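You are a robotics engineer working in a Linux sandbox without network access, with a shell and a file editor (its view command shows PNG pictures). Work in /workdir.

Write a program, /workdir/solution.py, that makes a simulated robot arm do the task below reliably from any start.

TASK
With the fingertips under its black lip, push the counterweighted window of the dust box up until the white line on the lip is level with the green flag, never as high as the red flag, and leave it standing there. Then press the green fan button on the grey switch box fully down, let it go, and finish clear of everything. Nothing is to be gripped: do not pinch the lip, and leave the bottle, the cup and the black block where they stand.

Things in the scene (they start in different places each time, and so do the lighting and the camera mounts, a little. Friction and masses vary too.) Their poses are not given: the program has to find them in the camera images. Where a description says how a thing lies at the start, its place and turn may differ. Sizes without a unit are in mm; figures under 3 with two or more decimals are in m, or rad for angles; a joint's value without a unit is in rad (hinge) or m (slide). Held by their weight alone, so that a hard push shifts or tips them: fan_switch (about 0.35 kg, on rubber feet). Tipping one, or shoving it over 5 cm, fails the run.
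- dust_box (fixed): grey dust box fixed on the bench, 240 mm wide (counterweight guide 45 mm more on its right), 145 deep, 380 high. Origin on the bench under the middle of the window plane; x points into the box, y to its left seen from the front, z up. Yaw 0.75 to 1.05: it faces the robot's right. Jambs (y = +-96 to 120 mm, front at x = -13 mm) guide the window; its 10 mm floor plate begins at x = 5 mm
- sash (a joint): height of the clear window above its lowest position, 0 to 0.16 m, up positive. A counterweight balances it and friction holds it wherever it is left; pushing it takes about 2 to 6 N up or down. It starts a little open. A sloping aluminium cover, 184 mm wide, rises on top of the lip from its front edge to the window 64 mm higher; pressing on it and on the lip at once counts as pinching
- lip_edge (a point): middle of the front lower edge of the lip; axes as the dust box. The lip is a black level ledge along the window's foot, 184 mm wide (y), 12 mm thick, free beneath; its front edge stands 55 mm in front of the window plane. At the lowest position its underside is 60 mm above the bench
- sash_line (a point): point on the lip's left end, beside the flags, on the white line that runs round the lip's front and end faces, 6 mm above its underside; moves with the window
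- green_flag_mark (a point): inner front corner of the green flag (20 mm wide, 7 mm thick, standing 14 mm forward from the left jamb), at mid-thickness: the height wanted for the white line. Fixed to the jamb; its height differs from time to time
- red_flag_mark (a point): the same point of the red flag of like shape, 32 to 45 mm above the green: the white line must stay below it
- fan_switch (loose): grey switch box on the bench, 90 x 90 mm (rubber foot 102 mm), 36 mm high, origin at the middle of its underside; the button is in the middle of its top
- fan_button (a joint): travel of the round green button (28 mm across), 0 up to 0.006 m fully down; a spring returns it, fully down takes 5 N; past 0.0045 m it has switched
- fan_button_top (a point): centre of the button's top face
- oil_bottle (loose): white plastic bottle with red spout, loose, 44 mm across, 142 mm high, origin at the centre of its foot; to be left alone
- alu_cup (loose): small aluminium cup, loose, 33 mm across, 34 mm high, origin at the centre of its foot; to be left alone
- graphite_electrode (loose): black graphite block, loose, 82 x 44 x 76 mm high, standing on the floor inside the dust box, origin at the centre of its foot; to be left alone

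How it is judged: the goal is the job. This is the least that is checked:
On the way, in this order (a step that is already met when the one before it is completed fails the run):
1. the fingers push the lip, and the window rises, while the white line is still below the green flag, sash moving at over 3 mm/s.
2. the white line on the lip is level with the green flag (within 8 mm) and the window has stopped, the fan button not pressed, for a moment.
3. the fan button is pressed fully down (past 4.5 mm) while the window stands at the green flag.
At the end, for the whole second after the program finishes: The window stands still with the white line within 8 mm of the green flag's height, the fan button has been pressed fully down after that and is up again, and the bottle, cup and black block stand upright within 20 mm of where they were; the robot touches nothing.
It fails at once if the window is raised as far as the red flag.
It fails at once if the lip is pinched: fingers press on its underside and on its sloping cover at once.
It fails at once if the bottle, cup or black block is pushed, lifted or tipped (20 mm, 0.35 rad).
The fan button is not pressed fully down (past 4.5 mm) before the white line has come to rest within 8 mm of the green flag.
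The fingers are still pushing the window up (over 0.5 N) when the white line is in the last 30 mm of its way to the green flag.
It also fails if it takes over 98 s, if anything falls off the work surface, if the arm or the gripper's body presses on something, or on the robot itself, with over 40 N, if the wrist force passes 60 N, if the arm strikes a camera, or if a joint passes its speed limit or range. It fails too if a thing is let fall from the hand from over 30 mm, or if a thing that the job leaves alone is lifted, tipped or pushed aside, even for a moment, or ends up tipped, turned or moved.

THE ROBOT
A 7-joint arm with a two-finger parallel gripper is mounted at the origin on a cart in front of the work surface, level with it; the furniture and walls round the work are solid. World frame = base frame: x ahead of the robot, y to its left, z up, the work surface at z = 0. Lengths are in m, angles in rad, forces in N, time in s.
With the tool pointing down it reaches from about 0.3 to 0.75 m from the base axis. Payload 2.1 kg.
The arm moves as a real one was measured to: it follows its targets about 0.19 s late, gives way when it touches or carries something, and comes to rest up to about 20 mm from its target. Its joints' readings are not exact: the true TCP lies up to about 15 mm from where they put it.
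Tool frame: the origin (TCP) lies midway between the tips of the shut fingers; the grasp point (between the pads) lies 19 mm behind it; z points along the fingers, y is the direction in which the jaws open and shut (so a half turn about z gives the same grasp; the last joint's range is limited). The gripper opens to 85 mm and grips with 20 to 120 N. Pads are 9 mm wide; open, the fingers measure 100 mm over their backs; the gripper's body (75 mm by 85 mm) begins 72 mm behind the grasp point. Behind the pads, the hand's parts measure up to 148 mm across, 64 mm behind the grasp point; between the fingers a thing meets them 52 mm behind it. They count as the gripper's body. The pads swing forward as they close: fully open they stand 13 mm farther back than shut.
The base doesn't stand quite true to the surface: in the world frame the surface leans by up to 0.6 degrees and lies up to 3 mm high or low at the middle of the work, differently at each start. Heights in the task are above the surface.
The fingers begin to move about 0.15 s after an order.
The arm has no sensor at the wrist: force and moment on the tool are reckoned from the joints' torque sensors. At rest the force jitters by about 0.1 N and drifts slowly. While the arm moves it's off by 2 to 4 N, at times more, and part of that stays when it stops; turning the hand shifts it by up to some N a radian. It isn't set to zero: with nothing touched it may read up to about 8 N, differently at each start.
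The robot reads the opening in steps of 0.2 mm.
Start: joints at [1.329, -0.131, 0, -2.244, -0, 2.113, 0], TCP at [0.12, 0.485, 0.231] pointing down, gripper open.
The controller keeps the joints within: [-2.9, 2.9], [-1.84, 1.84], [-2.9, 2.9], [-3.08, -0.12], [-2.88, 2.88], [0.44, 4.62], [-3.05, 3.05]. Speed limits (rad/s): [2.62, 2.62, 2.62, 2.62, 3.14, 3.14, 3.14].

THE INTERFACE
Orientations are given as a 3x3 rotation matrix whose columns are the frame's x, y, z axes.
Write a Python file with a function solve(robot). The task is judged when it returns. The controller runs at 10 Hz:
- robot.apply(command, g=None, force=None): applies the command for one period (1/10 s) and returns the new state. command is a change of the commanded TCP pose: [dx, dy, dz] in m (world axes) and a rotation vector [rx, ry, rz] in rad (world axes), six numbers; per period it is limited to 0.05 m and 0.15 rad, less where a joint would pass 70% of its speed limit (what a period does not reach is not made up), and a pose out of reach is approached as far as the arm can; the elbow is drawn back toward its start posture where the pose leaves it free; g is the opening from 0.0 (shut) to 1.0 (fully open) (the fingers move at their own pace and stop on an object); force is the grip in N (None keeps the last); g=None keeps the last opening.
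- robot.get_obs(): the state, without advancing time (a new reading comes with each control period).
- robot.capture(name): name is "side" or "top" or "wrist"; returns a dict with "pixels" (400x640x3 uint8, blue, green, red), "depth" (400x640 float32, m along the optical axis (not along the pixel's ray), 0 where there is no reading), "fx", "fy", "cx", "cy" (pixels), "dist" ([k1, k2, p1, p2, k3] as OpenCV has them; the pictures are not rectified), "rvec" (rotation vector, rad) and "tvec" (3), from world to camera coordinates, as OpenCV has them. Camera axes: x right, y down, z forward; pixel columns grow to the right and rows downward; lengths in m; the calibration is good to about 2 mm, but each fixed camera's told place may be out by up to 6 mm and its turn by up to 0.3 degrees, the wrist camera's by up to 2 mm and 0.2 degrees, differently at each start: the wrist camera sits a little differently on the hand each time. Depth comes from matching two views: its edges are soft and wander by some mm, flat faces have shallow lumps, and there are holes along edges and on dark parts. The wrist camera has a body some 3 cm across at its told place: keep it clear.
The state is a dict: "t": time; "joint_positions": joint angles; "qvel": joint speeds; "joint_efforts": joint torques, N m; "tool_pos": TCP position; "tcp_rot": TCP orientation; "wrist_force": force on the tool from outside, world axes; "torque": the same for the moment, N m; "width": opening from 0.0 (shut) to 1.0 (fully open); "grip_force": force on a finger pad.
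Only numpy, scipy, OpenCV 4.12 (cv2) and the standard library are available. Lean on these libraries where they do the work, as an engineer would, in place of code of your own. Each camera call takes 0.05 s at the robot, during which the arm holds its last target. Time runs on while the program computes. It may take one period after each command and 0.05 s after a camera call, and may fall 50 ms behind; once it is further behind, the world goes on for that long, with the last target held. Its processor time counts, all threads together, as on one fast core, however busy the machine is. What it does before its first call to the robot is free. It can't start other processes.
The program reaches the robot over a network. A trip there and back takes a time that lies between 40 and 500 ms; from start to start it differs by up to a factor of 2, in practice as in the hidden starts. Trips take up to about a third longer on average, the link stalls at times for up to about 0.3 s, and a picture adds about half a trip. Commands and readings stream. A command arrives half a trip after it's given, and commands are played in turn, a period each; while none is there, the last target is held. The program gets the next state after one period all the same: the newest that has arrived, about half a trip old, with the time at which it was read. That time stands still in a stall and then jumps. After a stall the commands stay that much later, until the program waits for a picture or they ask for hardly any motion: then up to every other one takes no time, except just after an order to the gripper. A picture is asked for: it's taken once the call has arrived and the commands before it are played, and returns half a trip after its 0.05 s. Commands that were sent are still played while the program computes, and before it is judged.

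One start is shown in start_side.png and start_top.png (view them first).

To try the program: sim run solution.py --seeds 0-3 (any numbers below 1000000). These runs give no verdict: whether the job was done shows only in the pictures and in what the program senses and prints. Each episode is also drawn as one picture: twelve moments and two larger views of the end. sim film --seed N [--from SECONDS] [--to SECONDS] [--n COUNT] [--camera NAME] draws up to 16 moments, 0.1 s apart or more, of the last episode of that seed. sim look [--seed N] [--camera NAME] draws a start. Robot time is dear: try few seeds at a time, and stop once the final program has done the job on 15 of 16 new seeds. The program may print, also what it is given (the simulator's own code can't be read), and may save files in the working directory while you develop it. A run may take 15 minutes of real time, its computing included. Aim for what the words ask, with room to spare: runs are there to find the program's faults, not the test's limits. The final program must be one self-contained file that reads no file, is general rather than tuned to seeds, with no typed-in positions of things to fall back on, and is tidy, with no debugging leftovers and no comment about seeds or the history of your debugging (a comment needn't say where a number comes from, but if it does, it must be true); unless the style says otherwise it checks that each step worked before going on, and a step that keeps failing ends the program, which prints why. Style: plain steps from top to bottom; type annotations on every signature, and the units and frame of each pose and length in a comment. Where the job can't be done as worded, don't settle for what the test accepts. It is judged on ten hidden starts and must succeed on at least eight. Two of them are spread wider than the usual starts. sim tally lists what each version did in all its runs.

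View /workdir/start_side.png

View /workdir/start_top.png

```bash
cd /workdir; ls -la; sim --help; sim run --help; sim look --help; sim film --help; python3 -V; nproc
```

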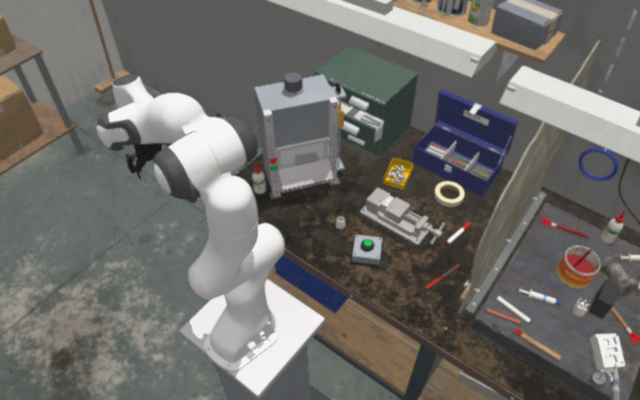

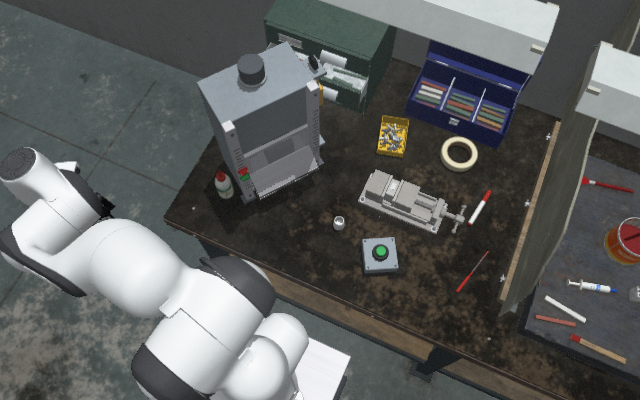

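```text
total 800
drwxr-xr-x  3 agent agent   4096 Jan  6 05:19 .
drwxr-xr-x 23 root  root    4096 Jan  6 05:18 ..
drwxr-xr-x  2 agent agent   4096 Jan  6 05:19 pics
-rw-r--r--  1 agent agent 379930 Jan  1  1970 start_side.png
-rw-r--r--  1 agent agent 422442 Jan  1  1970 start_top.png
usage: sim [-h] {run,look,film,tally} ...

positional arguments:
  {run,look,film,tally}

options:
  -h, --help            show this help message and exit
usage: sim run [-h] [--seeds SEEDS] [--film] program

positional arguments:
  program

options:
  -h, --help     show this help message and exit
  --seeds SEEDS
  --film
usage: sim look [-h] [--seed SEED] [--camera CAMERA]

options:
  -h, --help       show this help message and exit
  --seed SEED
  --camera CAMERA
usage: sim film [-h] [--seed SEED] [--from START] [--to STOP] [--n N]
                [--camera CAMERA]

options:
  -h, --help       show this help message and exit
  --seed SEED
  --from START
  --to STOP
  --n N
  --camera CAMERA
Python 3.13.15
4
```

```bash
cd /workdir; mkdir -p dev; cat > dev/probe0.py <<'E'
import pickle, numpy as np, time
def solve(robot):
    o=robot.get_obs(); print(o)
    d={'obs':o}
    for n in ('side','top','wrist'):
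        d[n]=robot.capture(n); print(n,{k:v for k,v in d[n].items() if k not in('pixels','depth')}, robot.get_obs()['t'])
    pickle.dump(d,open('/workdir/dev/start_%d.pkl'%(time.time_ns()),'wb'))
E
time sim run dev/probe0.py --seeds 0-5; ls dev pics; sim tally
```

```text
seed 0: ran (2.68 s)
  peaks (forces smoothed over 0.04 s; joint_speed as a share of its limit): {'wrist_N': 0.04, 'joint_speed': 0.0}
  printed:
    {'t': 0.0, 'joint_positions': array([ 1.32897290e+00, -1.27600843e-01,  5.22142802e-05, -2.24318214e+00,
           -1.10758544e-07,  2.11272705e+00,  5.12610755e-05]), 'qvel': array([-0.00335079, -0.00177591, -0.00301223, -0.00044271,  0.00165596,
            0.00492428,  0.00068044]), 'joint_efforts': array([  0.62544299, -28.40232241,   0.5161413 ,  23.81930485,
             0.96533216,   2.08203294,  -0.16981149]), 'tool_pos': array([0.11969563, 0.48539012, 0.22980877]), 'tcp_rot': array([[ 2.39471870e-01,  9.70903067e-01, -6.76828907e-04],
           [ 9.70899107e-01, -2.39472826e-01, -2.77284401e-03],
           [-2.85424488e-03,  6.88555756e-06, -9.99995927e-01]]), 'wrist_force': array([ 1.68081775,  1.95125438, -3.18674488]), 'torque': array([ 0.26795306, -0.42860005, -0.12215812]), 'grip_force': 0.0, 'width': 1.0}
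    side {'fx': 504.0073669946542, 'fy': 504.0073669946542, 'cx': 322.64547087038346, 'cy': 193.63171853517593, 'dist': array([-0.09997094,  0.        ,  0.        ,  0.        ,  0.        ]), 'rvec': array([ 2.1645919, -1.0957738,  0.4072596]), 'tvec': array([-0.20011947,  0.38791667,  1.50339756])} 0.3083
    top {'fx': 521.2399166788035, 'fy': 521.2399166788035, 'cx': 316.5765851550275, 'cy': 203.73305072634065, 'dist': array([-0.04541534,  0.        ,  0.        ,  0.        ,  0.        ]), 'rvec': array([ 2.36876536, -1.4384589 ,  0.29766253]), 'tvec': array([-0.12363989,  0.47186469,  1.27004904])} 0.7917
    wrist {'fx': 448.6204878905802, 'fy': 448.6204878905802, 'cx': 320.0435449353994, 'cy': 191.97569246635402, 'dist': array([-0.11936753,  0.        ,  0.        ,  0.        ,  0.        ]), 'rvec': array([-0.37297149, -3.06899319, -0.37089081]), 'tvec': array([-0.02472323, -0.51497984,  0.28686377])} 1.2167
seed 1: ran (2.99 s)
  peaks (forces smoothed over 0.04 s; joint_speed as a share of its limit): {'wrist_N': 0.04, 'joint_speed': 0.0}
  printed:
    {'t': 0.0, 'joint_positions': array([ 1.32900584e+00, -1.27554966e-01,  2.32800101e-05, -2.24321289e+00,
            9.15840838e-06,  2.11281771e+00, -1.38484608e-05]), 'qvel': array([-3.06946041e-03,  4.17101838e-06,  3.86278538e-03,  3.29665760e-03,
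            2.35968294e-03,  2.56295789e-03,  1.37536899e-03]), 'joint_efforts': array([  0.16479157, -27.04883803,   0.08721105,  24.54240022,
             0.67543363,   2.95239767,  -0.16136556]), 'tool_pos': array([0.11969351, 0.48540012, 0.22977964]), 'tcp_rot': array([[ 2.39409176e-01,  9.70918523e-01, -6.84741730e-04],
           [ 9.70914610e-01, -2.39410156e-01, -2.75643399e-03],
           [-2.84020694e-03, -4.91015942e-06, -9.99995967e-01]]), 'wrist_force': array([-0.06285823, -2.77229499, -0.84635483]), 'torque': array([-0.13492628,  0.03096645, -0.10958263]), 'grip_force': 0.0, 'width': 1.0}
    side {'fx': 504.0073669946542, 'fy': 504.0073669946542, 'cx': 322.64547087038346, 'cy': 193.63171853517593, 'dist': array([-0.09997094,  0.        ,  0.        ,  0.        ,  0.        ]), 'rvec': array([ 2.2035026 , -1.09880151,  0.39965103]), 'tvec': array([-0.21543053,  0.37644922,  1.519114  ])} 0.375
    top {'fx': 521.2399166788035, 'fy': 521.2399166788035, 'cx': 316.5765851550275, 'cy': 203.73305072634065, 'dist': array([-0.04541534,  0.        ,  0.        ,  0.        ,  0.        ]), 'rvec': array([ 2.38220817, -1.4682102 ,  0.26473093]), 'tvec': array([-0.11643632,  0.43826663,  1.28058864])} 0.9333
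    wrist {'fx': 448.6204878905802, 'fy': 448.6204878905802, 'cx': 320.0435449353994, 'cy': 191.97569246635402, 'dist': array([-0.11936753,  0.        ,  0.        ,  0.        ,  0.        ]), 'rvec': array([-0.3729448 , -3.06899946, -0.37087521]), 'tvec': array([-0.0247221 , -0.51497751,  0.2868628 ])} 1.4667
seed 2: ran (2.88 s)
  peaks (forces smoothed over 0.04 s; joint_speed as a share of its limit): {'wrist_N': 0.04, 'joint_speed': 0.0}
  printed:
    {'t': 0.0, 'joint_positions': array([ 1.32904977e+00, -1.27573360e-01,  2.73321638e-05, -2.24318566e+00,
           -2.65453682e-05,  2.11283953e+00,  8.07095219e-06]), 'qvel': array([ 0.00209696,  0.0012026 ,  0.0020132 , -0.0024321 ,  0.00167817,
            0.00099788,  0.00066457]), 'joint_efforts': array([ -0.03966604, -28.44193266,  -0.1171053 ,  24.65908758,
             0.47554105,   2.67618283,  -0.1163551 ]), 'tool_pos': array([0.11968238, 0.48542351, 0.22980322]), 'tcp_rot': array([[ 2.39366064e-01,  9.70929184e-01, -6.38270107e-04],
           [ 9.70925434e-01, -2.39366914e-01, -2.69843877e-03],
           [-2.77277369e-03,  2.62019854e-05, -9.99996156e-01]]), 'wrist_force': array([-0.1371076 , -0.30650263, -2.97751453]), 'torque': array([ 0.0859119 ,  0.21468017, -0.02758763]), 'grip_force': 0.0, 'width': 1.0}
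    side {'fx': 504.0073669946542, 'fy': 504.0073669946542, 'cx': 322.64547087038346, 'cy': 193.63171853517593, 'dist': array([-0.09997094,  0.        ,  0.        ,  0.        ,  0.        ]), 'rvec': array([ 2.16647642, -1.06561588,  0.40471976]), 'tvec': array([-0.2003775 ,  0.41897661,  1.50102056])} 0.35
    top {'fx': 521.2399166788035, 'fy': 521.2399166788035, 'cx': 316.5765851550275, 'cy': 203.73305072634065, 'dist': array([-0.04541534,  0.        ,  0.        ,  0.        ,  0.        ]), 'rvec': array([ 2.35240935, -1.464986  ,  0.28190365]), 'tvec': array([-0.11582025,  0.45509011,  1.30051582])} 0.8667
    wrist {'fx': 448.6204878905802, 'fy': 448.6204878905802, 'cx': 320.0435449353994, 'cy': 191.97569246635402, 'dist': array([-0.11936753,  0.        ,  0.        ,  0.        ,  0.        ]), 'rvec': array([-0.3729718 , -3.06899259, -0.37089442]), 'tvec': array([-0.02472144, -0.51498048,  0.28686372])} 1.4083
seed 3: ran (2.98 s)
  peaks (forces smoothed over 0.04 s; joint_speed as a share of its limit): {'wrist_N': 0.02, 'joint_speed': 0.0}
  printed:
    {'t': 0.0, 'joint_positions': array([ 1.32901797e+00, -1.27575202e-01, -5.61643572e-06, -2.24318906e+00,
            5.34913059e-05,  2.11279669e+00,  1.85931445e-05]), 'qvel': array([ 4.16985059e-04,  1.78945198e-03, -6.26430807e-04, -1.63417937e-03,
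            8.51248864e-05, -2.02233030e-03, -2.83279471e-04]), 'joint_efforts': array([  0.78016842, -26.26586298,   0.67977804,  22.32226511,
             0.78523088,   2.12502132,  -0.07478325]), 'tool_pos': array([0.11969355, 0.48540628, 0.22979885]), 'tcp_rot': array([[ 2.39478936e-01,  9.70901293e-01, -7.19713684e-04],
           [ 9.70897473e-01, -2.39480013e-01, -2.72407703e-03],
           [-2.81716695e-03, -4.64091305e-05, -9.99996031e-01]]), 'wrist_force': array([1.19831016, 0.60044234, 1.29411517]), 'torque': array([ 0.08334162, -0.10260879, -0.03619337]), 'grip_force': 0.0, 'width': 1.0}
    side {'fx': 504.0073669946542, 'fy': 504.0073669946542, 'cx': 322.64547087038346, 'cy': 193.63171853517593, 'dist': array([-0.09997094,  0.        ,  0.        ,  0.        ,  0.        ]), 'rvec': array([ 2.2008796 , -1.02299398,  0.444468  ]), 'tvec': array([-0.2212735 ,  0.37769193,  1.50934827])} 0.4083
    top {'fx': 521.2399166788035, 'fy': 521.2399166788035, 'cx': 316.5765851550275, 'cy': 203.73305072634065, 'dist': array([-0.04541534,  0.        ,  0.        ,  0.        ,  0.        ]), 'rvec': array([ 2.38998206, -1.41417735,  0.2903972 ]), 'tvec': array([-0.13234548,  0.44746973,  1.29073534])} 0.9417
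    wrist {'fx': 448.6204878905802, 'fy': 448.6204878905802, 'cx': 320.0435449353994, 'cy': 191.97569246635402, 'dist': array([-0.11936753,  0.        ,  0.        ,  0.        ,  0.        ]), 'rvec': array([-0.37297168, -3.06899333, -0.37089029]), 'tvec': array([-0.02472263, -0.5149797 ,  0.28686394])} 1.4417
seed 4: ran (2.62 s)
  peaks (forces smoothed over 0.04 s; joint_speed as a share of its limit): {'wrist_N': 0.07, 'joint_speed': 0.0}
  printed:
    {'t': 0.0, 'joint_positions': array([ 1.32901351e+00, -1.27552431e-01,  2.41450943e-05, -2.24316068e+00,
            1.61211403e-05,  2.11279829e+00, -5.29022857e-05]), 'qvel': array([-0.00103198, -0.00166047, -0.00152964,  0.00074328,  0.00124456,
           -0.00023735,  0.00020785]), 'joint_efforts': array([ -1.62331899, -27.23733194,  -1.71410812,  24.32481927,
            -0.06165005,   2.95672537,  -0.32614822]), 'tool_pos': array([0.11969185, 0.48541726, 0.22980061]), 'tcp_rot': array([[ 2.39366487e-01,  9.70929049e-01, -6.83161989e-04],
           [ 9.70925223e-01, -2.39367462e-01, -2.72567302e-03],
           [-2.80996186e-03, -1.08644309e-05, -9.99996052e-01]]), 'wrist_force': array([-3.66873571, -0.85744132, -0.79325113]), 'torque': array([-0.07710548,  0.56477925, -0.21901537]), 'grip_force': 0.0, 'width': 1.0}
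    side {'fx': 504.0073669946542, 'fy': 504.0073669946542, 'cx': 322.64547087038346, 'cy': 193.63171853517593, 'dist': array([-0.09997094,  0.        ,  0.        ,  0.        ,  0.        ]), 'rvec': array([ 2.1994987 , -1.06688604,  0.42966217]), 'tvec': array([-0.22576177,  0.39974555,  1.51686237])} 0.3167
    top {'fx': 521.2399166788035, 'fy': 521.2399166788035, 'cx': 316.5765851550275, 'cy': 203.73305072634065, 'dist': array([-0.04541534,  0.        ,  0.        ,  0.        ,  0.        ]), 'rvec': array([ 2.33630053, -1.50928455,  0.291364  ]), 'tvec': array([-0.11997283,  0.47072121,  1.26755198])} 0.8167
    wrist {'fx': 448.6204878905802, 'fy': 448.6204878905802, 'cx': 320.0435449353994, 'cy': 191.97569246635402, 'dist': array([-0.11936753,  0.        ,  0.        ,  0.        ,  0.        ]), 'rvec': array([-0.37296223, -3.06899783, -0.37087372]), 'tvec': array([-0.02472313, -0.51497707,  0.2868629 ])} 1.2083
seed 5: ran (2.81 s)
  peaks (forces smoothed over 0.04 s; joint_speed as a share of its limit): {'wrist_N': 0.04, 'joint_speed': 0.0}
  printed:
    {'t': 0.0, 'joint_positions': array([ 1.32902062e+00, -1.27610435e-01,  9.31860804e-06, -2.24323976e+00,
            2.23145530e-05,  2.11275156e+00, -6.29450332e-05]), 'qvel': array([-0.00177901, -0.00291326,  0.00102081, -0.00018644,  0.00138543,
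           -0.00367997, -0.00200691]), 'joint_efforts': array([ -0.25400682, -27.75218386,  -0.3775479 ,  24.49494884,
             1.07890326,   3.22193833,   0.36533014]), 'tool_pos': array([0.11968409, 0.48537617, 0.22978929]), 'tcp_rot': array([[ 2.39367158e-01,  9.70928867e-01, -7.06398807e-04],
           [ 9.70924859e-01, -2.39368200e-01, -2.78977800e-03],
           [-2.87776540e-03, -1.80789291e-05, -9.99995859e-01]]), 'wrist_force': array([-0.08565618, -2.10143648, -0.60331655]), 'torque': array([-0.58766759, -0.08912621,  0.40193606]), 'grip_force': 0.0, 'width': 1.0}
    side {'fx': 504.0073669946542, 'fy': 504.0073669946542, 'cx': 322.64547087038346, 'cy': 193.63171853517593, 'dist': array([-0.09997094,  0.        ,  0.        ,  0.        ,  0.        ]), 'rvec': array([ 2.18376671, -1.05026244,  0.38777486]), 'tvec': array([-0.19385637,  0.39430829,  1.50101667])} 0.4583
    top {'fx': 521.2399166788035, 'fy': 521.2399166788035, 'cx': 316.5765851550275, 'cy': 203.73305072634065, 'dist': array([-0.04541534,  0.        ,  0.        ,  0.        ,  0.        ]), 'rvec': array([ 2.33585225, -1.48050907,  0.29522413]), 'tvec': array([-0.11472589,  0.46333471,  1.29528531])} 0.9167
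    wrist {'fx': 448.6204878905802, 'fy': 448.6204878905802, 'cx': 320.0435449353994, 'cy': 191.97569246635402, 'dist': array([-0.11936753,  0.        ,  0.        ,  0.        ,  0.        ]), 'rvec': array([-0.37297079, -3.06899213, -0.37089714]), 'tvec': array([-0.02472147, -0.51498099,  0.28686375])} 1.3667
6 run
dev:
probe0.py
start_1799212779847296862.pkl
start_1799212780040583863.pkl
start_1799212780136874459.pkl
start_1799212780410465743.pkl
start_1799212791987565395.pkl
start_1799212792122088558.pkl

pics:
version 1, dev/probe0.py: 6 runs, on seeds 0-5; peak wrist force 0 N, highest fall 0 mm, largest shift of a thing to be left alone 0 mm
The program as it stands hasn't run.

real	0m28.380s
user	0m0.039s
sys	0m0.016s
```

```bash
cd /workdir/dev; cat > v.py <<'E'
import pickle,glob,cv2,numpy as np
fs=sorted(glob.glob('start_*.pkl'))
rows=[];r2=[]
for f in fs:
    d=pickle.load(open(f,'rb'))
    rows.append(cv2.resize(d['top']['pixels'][20:320,150:470],None,fx=2,fy=2,interpolation=cv2.INTER_CUBIC))
    r2.append(cv2.resize(d['side']['pixels'][50:290,200:456],None,fx=2.5,fy=2.5,interpolation=cv2.INTER_CUBIC))
    for n in ('side','top','wrist'):
        c=d[n];R=cv2.Rodrigues(c['rvec'])[0];p=-R.T@c['tvec']
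        if n=='wrist':
            o=d['obs'];print(n,o['tcp_rot'].T@(p-o['tool_pos']),(o['tcp_rot'].T@R.T).round(4))
        else: print(n,p)
cv2.imwrite('a.png',np.vstack([np.hstack(rows[:3]),np.hstack(rows[3:])]))
cv2.imwrite('b.png',np.vstack([np.hstack(r2[:3]),np.hstack(r2[3:])]))
def dv(x,a,b): 
    im=cv2.applyColorMap(np.clip((x-a)/(b-a)*255,0,255).astype('u1'),cv2.COLORMAP_TURBO);im[x==0]=0;return im
cv2.imwrite('c.png',np.vstack([np.hstack([d[n]['pixels'],dv(d[n]['depth'],a,b)]) for n,a,b in(('side',1,2),('top',.8,1.6),('wrist',0,1.2))]))
E
python3 v.py; python3 -c "import matplotlib"
```

View /workdir/dev/a.png

View /workdir/dev/b.png

View /workdir/dev/c.png

```text
side [-0.46142343 -0.63204886  1.35585177]
top [-0.0101287  -0.14951548  1.35222416]
wrist [-0.0685525  -0.02429804 -0.17125119] [[-1.000e-04  9.706e-01  2.409e-01]
 [-1.000e+00  2.000e-04 -1.100e-03]
 [-1.100e-03 -2.409e-01  9.706e-01]]
side [-0.44141191 -0.63407     1.36816155]
top [-0.02673149 -0.16973083  1.37198382]
wrist [-0.06856547 -0.02427933 -0.17126383] [[ 0.000e+00  9.706e-01  2.408e-01]
 [-1.000e+00  3.000e-04 -1.100e-03]
 [-1.100e-03 -2.408e-01  9.706e-01]]
side [-0.47559753 -0.6309403   1.35847955]
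top [-0.02262676 -0.16456044  1.36240599]
wrist [-0.06856158 -0.02430011 -0.17126229] [[-1.000e-04  9.706e-01  2.408e-01]
 [-1.000e+00  2.000e-04 -1.000e-03]
 [-1.000e-03 -2.408e-01  9.706e-01]]
side [-0.43261081 -0.61874163  1.38774578]
top [ 5.75932983e-04 -1.51938157e-01  1.34998400e+00]
wrist [-0.06855616 -0.02430726 -0.171275  ] [[-0.000e+00  9.706e-01  2.408e-01]
 [-1.000e+00  2.000e-04 -1.100e-03]
 [-1.100e-03 -2.408e-01  9.706e-01]]
side [-0.44691568 -0.61578546  1.39021976]
top [-4.92448794e-04 -1.52095860e-01  1.34889828e+00]
wrist [-0.06856585 -0.02430116 -0.17125551] [[ 0.000e+00  9.706e-01  2.408e-01]
 [-1.000e+00  3.000e-04 -1.000e-03]
 [-1.100e-03 -2.408e-01  9.706e-01]]
side [-0.43286889 -0.64140281  1.35916788]
top [-0.03372155 -0.16606935  1.36999596]
wrist [-0.06853822 -0.02430016 -0.17127054] [[ 0.000e+00  9.706e-01  2.409e-01]
 [-1.000e+00  3.000e-04 -1.000e-03]
 [-1.100e-03 -2.409e-01  9.706e-01]]
Traceback (most recent call last):
  File "<string>", line 1, in <module>
    import matplotlib
ModuleNotFoundError: No module named 'matplotlib'
```

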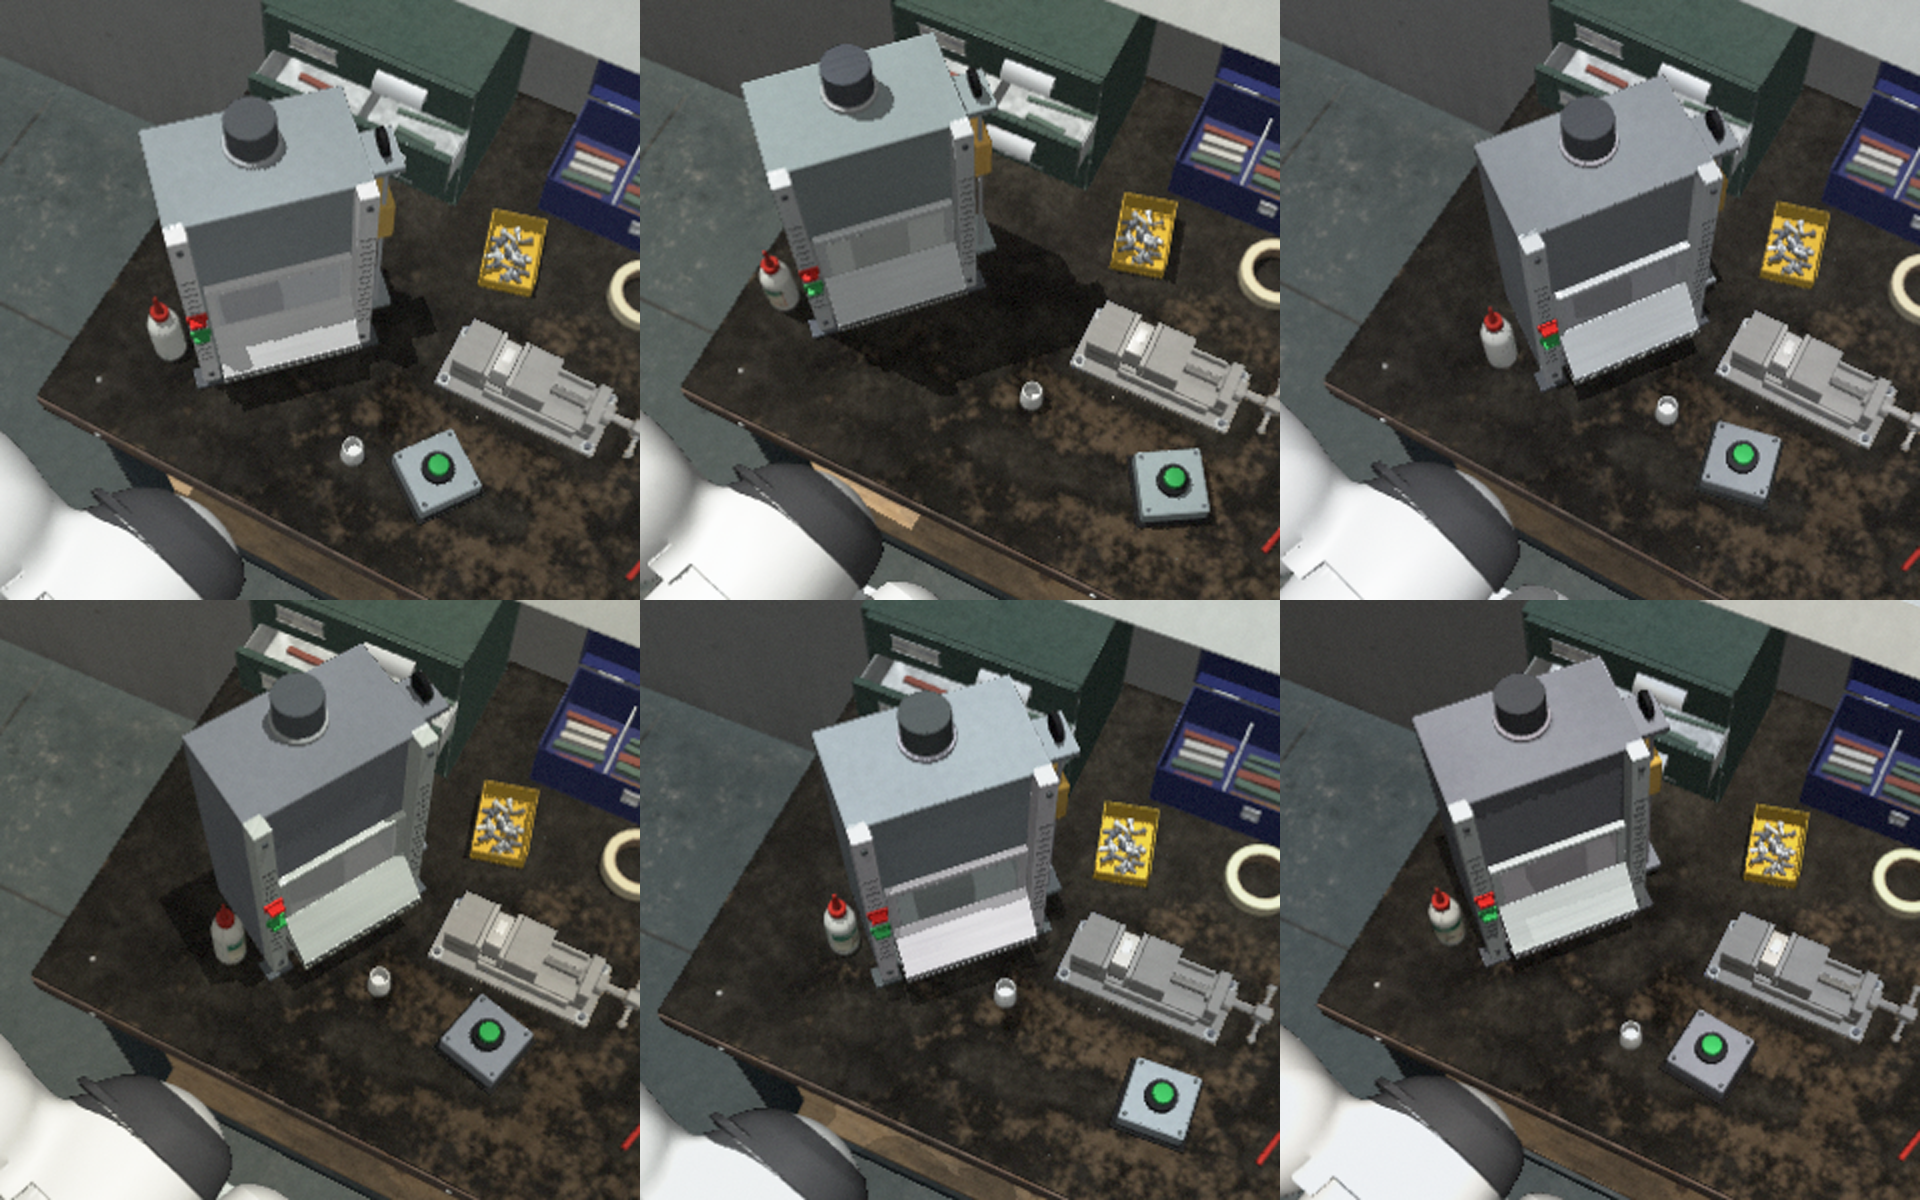

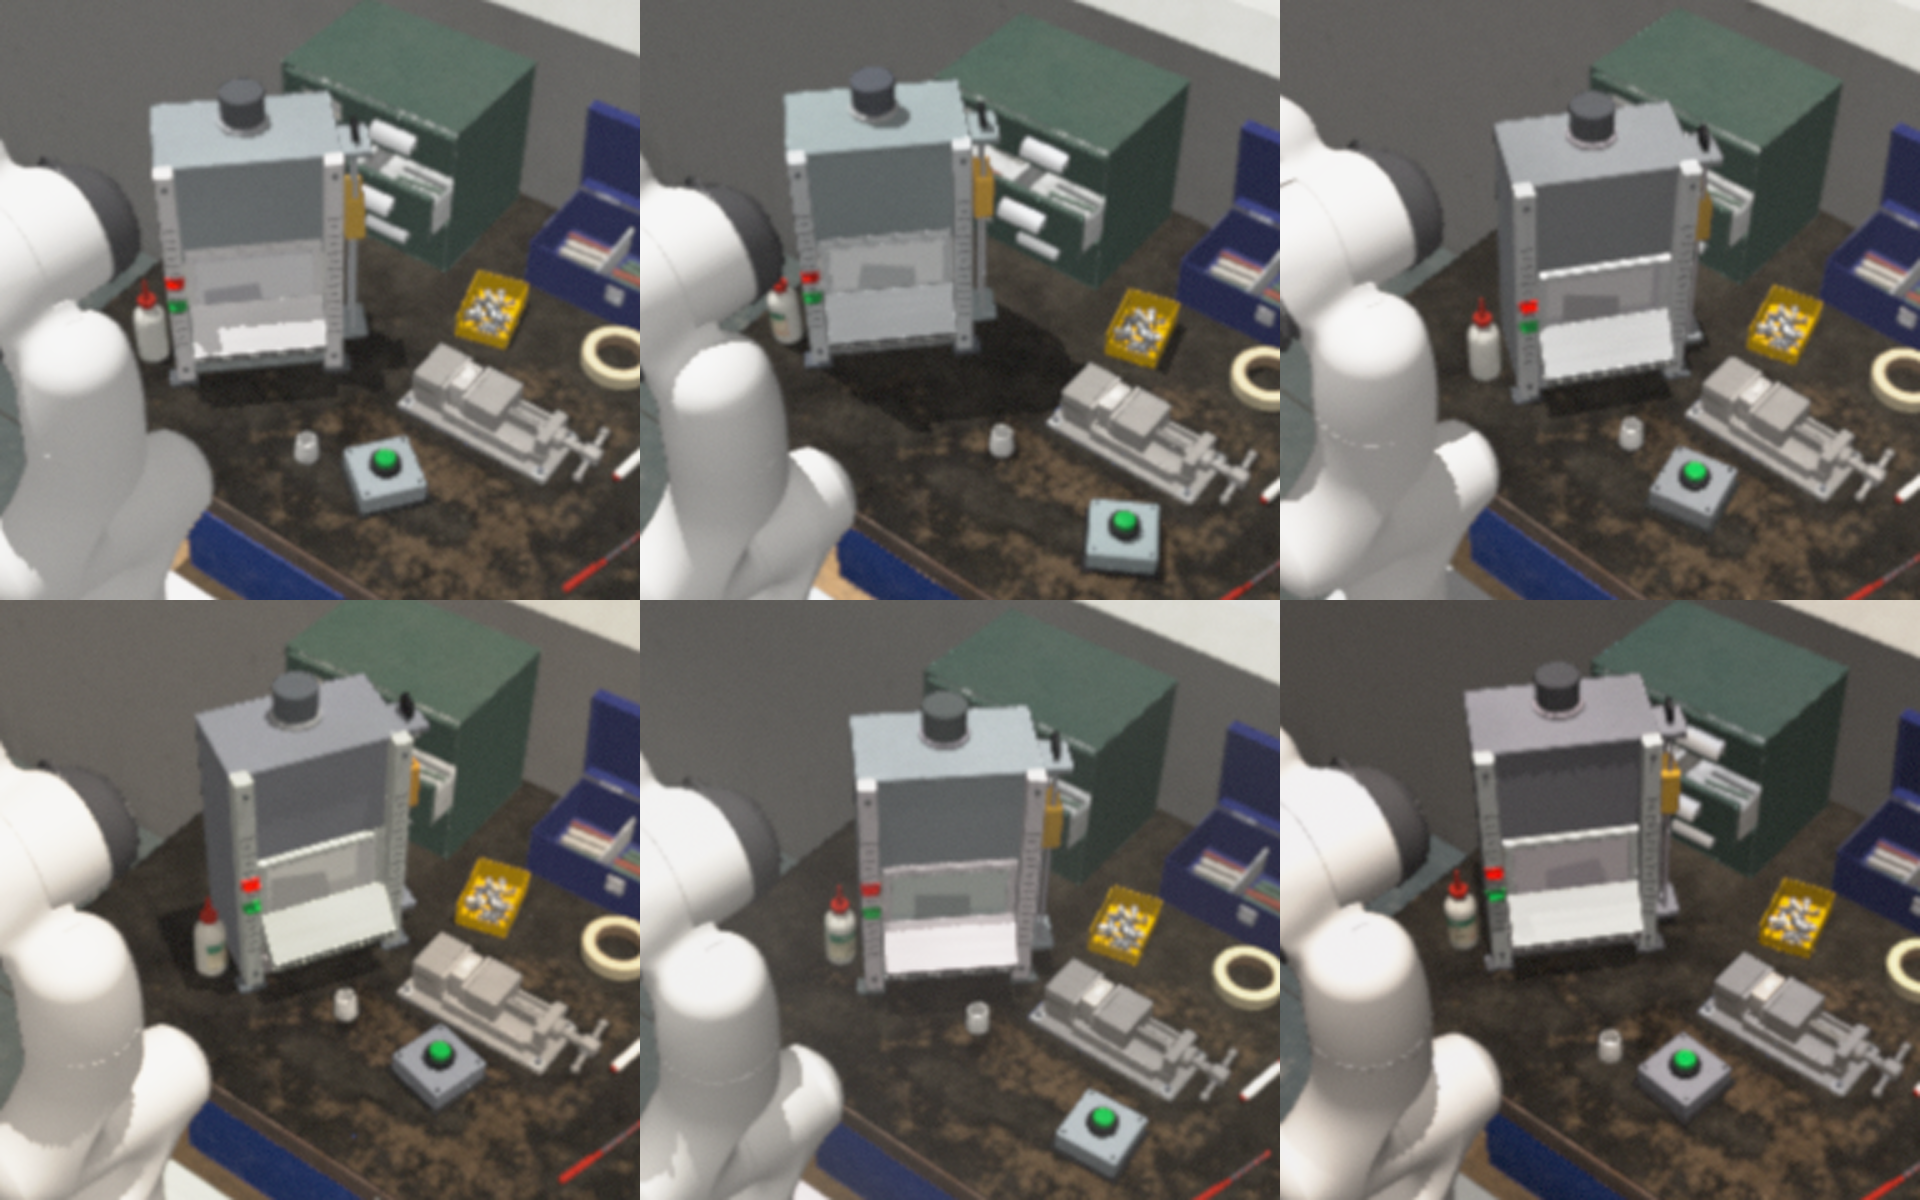

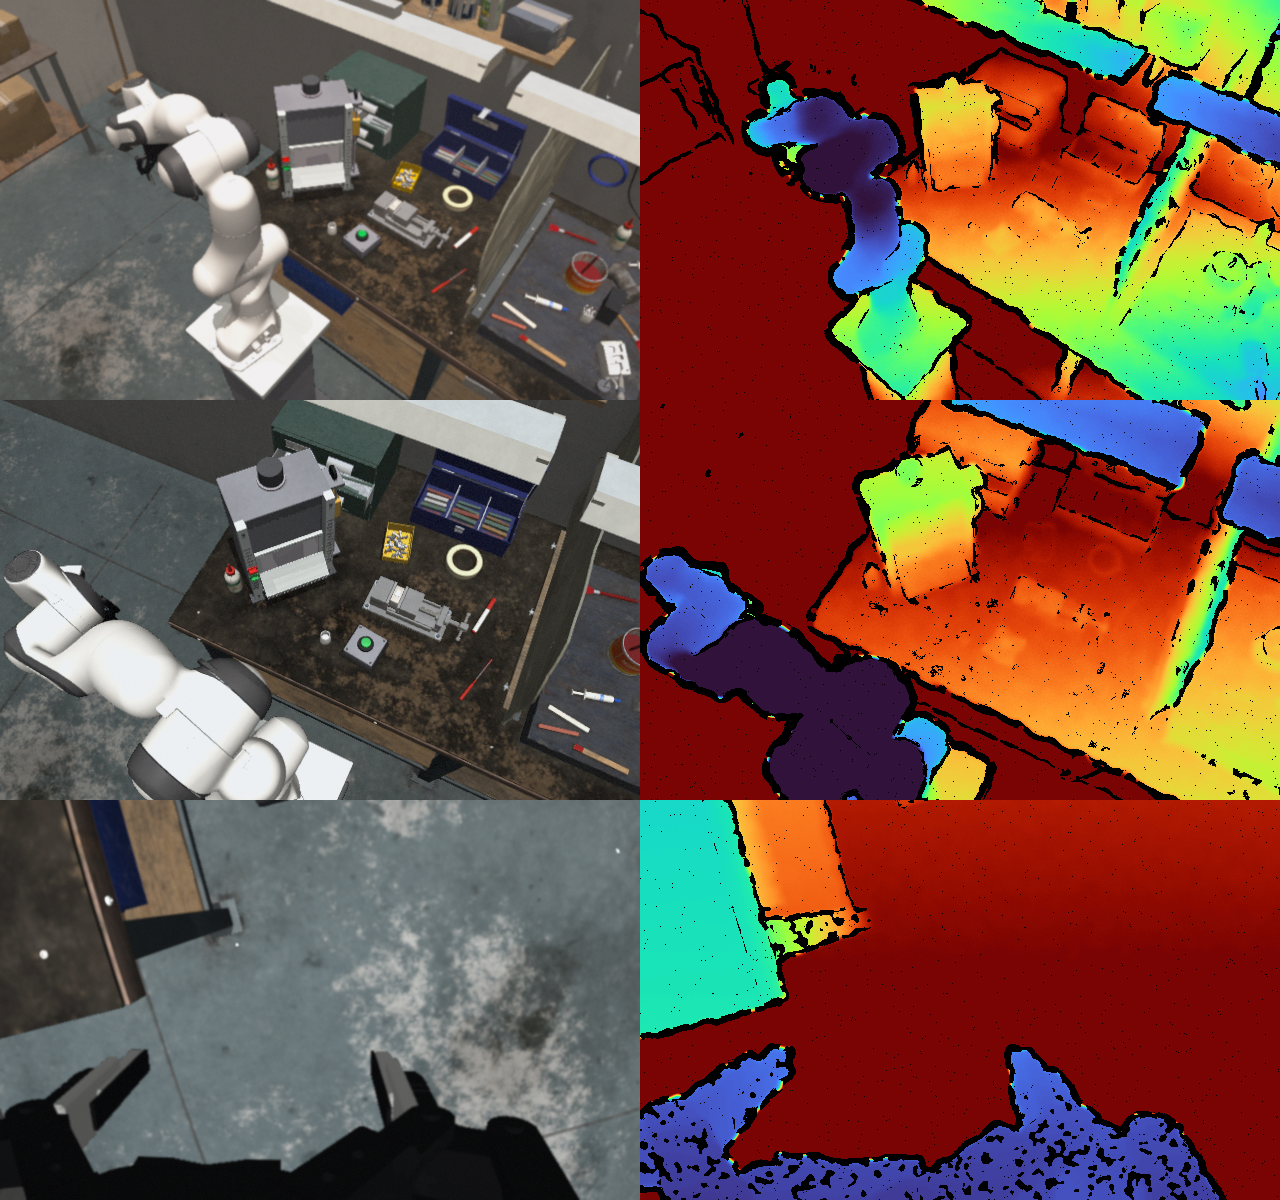

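```bash
cd /workdir/dev; cat > u.py <<'E'
import pickle,glob,cv2,numpy as np
def cloud(c):
    h,w=c['depth'].shape
    K=np.array([[c['fx'],0,c['cx']],[0,c['fy'],c['cy']],[0,0,1]])
    uv=np.stack(np.meshgrid(np.arange(w),np.arange(h)),-1).reshape(-1,1,2).astype('f4')
    n=cv2.undistortPoints(uv,K,c['dist']).reshape(h,w,2)
    P=np.dstack([n,np.ones((h,w))])*c['depth'][...,None]
    R=cv2.Rodrigues(c['rvec'])[0]
    return (P-c['tvec'])@R
def dv(x,a,b): 
    im=cv2.applyColorMap(np.clip((x-a)/(b-a)*255,0,255).astype('u1'),cv2.COLORMAP_TURBO);im[x==0]=0;return im
E
cat > v2.py <<'E'
from u import *
ims=[]
for f in sorted(glob.glob('start_*.pkl')):
    d=pickle.load(open(f,'rb'))
    im=np.zeros((600,600,3),'u1')
    for n in('side','top'):
        c=d[n];P=cloud(c);ok=(c['depth']>0)&(P[...,2]<.45)&(P[...,2]>-.05)
        p=P[ok];col=c['pixels'][ok];o=np.argsort(p[:,2])
        for q,k in zip(p[o],col[o]):
            cv2.circle(im,(int((.55-q[1])*600),int((1-q[0])*600)),1,k.tolist(),-1)
        hsv=cv2.cvtColor(c['pixels'],cv2.COLOR_BGR2HSV)
        for nm,m in(('g',cv2.inRange(hsv,(50,120,60),(85,255,255))),('r',cv2.inRange(hsv,(0,150,80),(6,255,255))|cv2.inRange(hsv,(172,150,80),(180,255,255)))):
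            N,l,st,ce=cv2.connectedComponentsWithStats(m)
            for i in range(1,N):
                mm=(l==i)&(c['depth']>0)
                if st[i,4]>6 and mm.any():
                    q=np.median(P[mm],0)
                    if .2<q[0]<.8 and -.3<q[1]<.6: print(n,nm,st[i,4],q.round(3),np.median(hsv[mm],0))
    for g in np.arange(0,600,60): cv2.line(im,(g+30,0),(g+30,599),(0,90,90));cv2.line(im,(0,g),(599,g),(0,90,90))
    ims.append(im);print()
cv2.imwrite('a.png',np.vstack([np.hstack(ims[:3]),np.hstack(ims[3:])]))
E
python3 v2.py
```

View /workdir/dev/a.png

```text
side g 25 [0.424 0.284 0.135] [ 67.  151.  107.5]
side g 55 [ 0.428 -0.061  0.041] [ 69. 192. 177.]
side r 41 [0.435 0.369 0.085] [  2.  191.5 157. ]
side r 26 [0.423 0.277 0.184] [  2. 188. 149.]
top g 53 [0.412 0.263 0.162] [ 68. 162.  87.]
top g 95 [ 0.432 -0.068  0.059] [ 67. 162. 172.]
top r 77 [0.437 0.351 0.106] [  2. 188. 128.]
top r 60 [0.415 0.268 0.192] [  1. 203. 127.]

side g 18 [0.466 0.351 0.125] [ 68. 169. 106.]
side g 61 [ 0.451 -0.193  0.048] [ 69.  186.5 175. ]
side r 18 [0.47  0.352 0.164] [  1. 188. 133.]
top g 48 [0.454 0.331 0.132] [ 67. 161.  89.]
top g 94 [ 0.447 -0.202  0.062] [ 67.  163.  172.5]
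top r 52 [0.467 0.417 0.107] [  2.  193.  127.5]
top r 52 [0.451 0.33  0.182] [  1. 202. 110.]

side g 24 [0.429 0.174 0.152] [ 68. 155. 105.]
side g 57 [ 0.443 -0.103  0.051] [ 69. 196. 192.]
side r 43 [0.446 0.279 0.091] [  2. 193. 149.]
side r 30 [0.429 0.176 0.189] [  1.  209.  197.5]
top g 43 [0.429 0.174 0.151] [ 67.5 169.5  84.5]
top g 91 [ 0.446 -0.101  0.047] [ 68.  162.5 195. ]
top r 73 [0.437 0.276 0.089] [  2. 188. 136.]
top r 57 [0.43  0.176 0.186] [  1. 205. 217.]

side g 25 [0.438 0.153 0.172] [ 67. 174. 140.]
side g 56 [ 0.468 -0.137  0.053] [ 68. 198. 170.]
side r 33 [0.44  0.154 0.212] [  2. 206. 222.]
side r 38 [0.441 0.237 0.098] [  2. 185. 119.]
top g 54 [0.438 0.17  0.164] [ 66. 168.  95.]
top g 94 [ 0.464 -0.123  0.053] [ 67. 167. 172.]
top r 61 [0.439 0.169 0.206] [  1. 208. 218.]
top r 68 [0.437 0.252 0.092] [  2. 194.  88.]

side g 16 [0.453 0.206 0.159] [ 66. 142. 122.]
side g 54 [ 0.441 -0.199  0.046] [ 68.  192.5 186. ]
side r 20 [0.456 0.199 0.206] [  1. 186. 164.]
side r 26 [0.494 0.295 0.089] [  2. 166. 159.]
top g 52 [0.452 0.196 0.159] [ 68. 169. 100.]
top g 99 [ 0.437 -0.201  0.045] [ 68. 166. 194.]
top r 67 [0.485 0.29  0.089] [  2.  194.  152.5]
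top r 61 [0.454 0.2   0.198] [  1. 209. 157.]

side g 30 [0.456 0.274 0.147] [ 68.  185.  122.5]
side g 58 [ 0.438 -0.062  0.056] [ 69.  200.5 189. ]
side r 34 [0.459 0.28  0.181] [  1. 222. 202.]
side r 49 [0.464 0.361 0.1  ] [  3.  198.5 145. ]
top g 51 [0.449 0.268 0.14 ] [ 68. 170. 101.]
top g 90 [ 0.44  -0.064  0.048] [ 68. 165. 206.]
top r 70 [0.456 0.35  0.1  ] [  2. 194. 150.]
top r 59 [0.45  0.27  0.179] [  1. 207. 201.]
```

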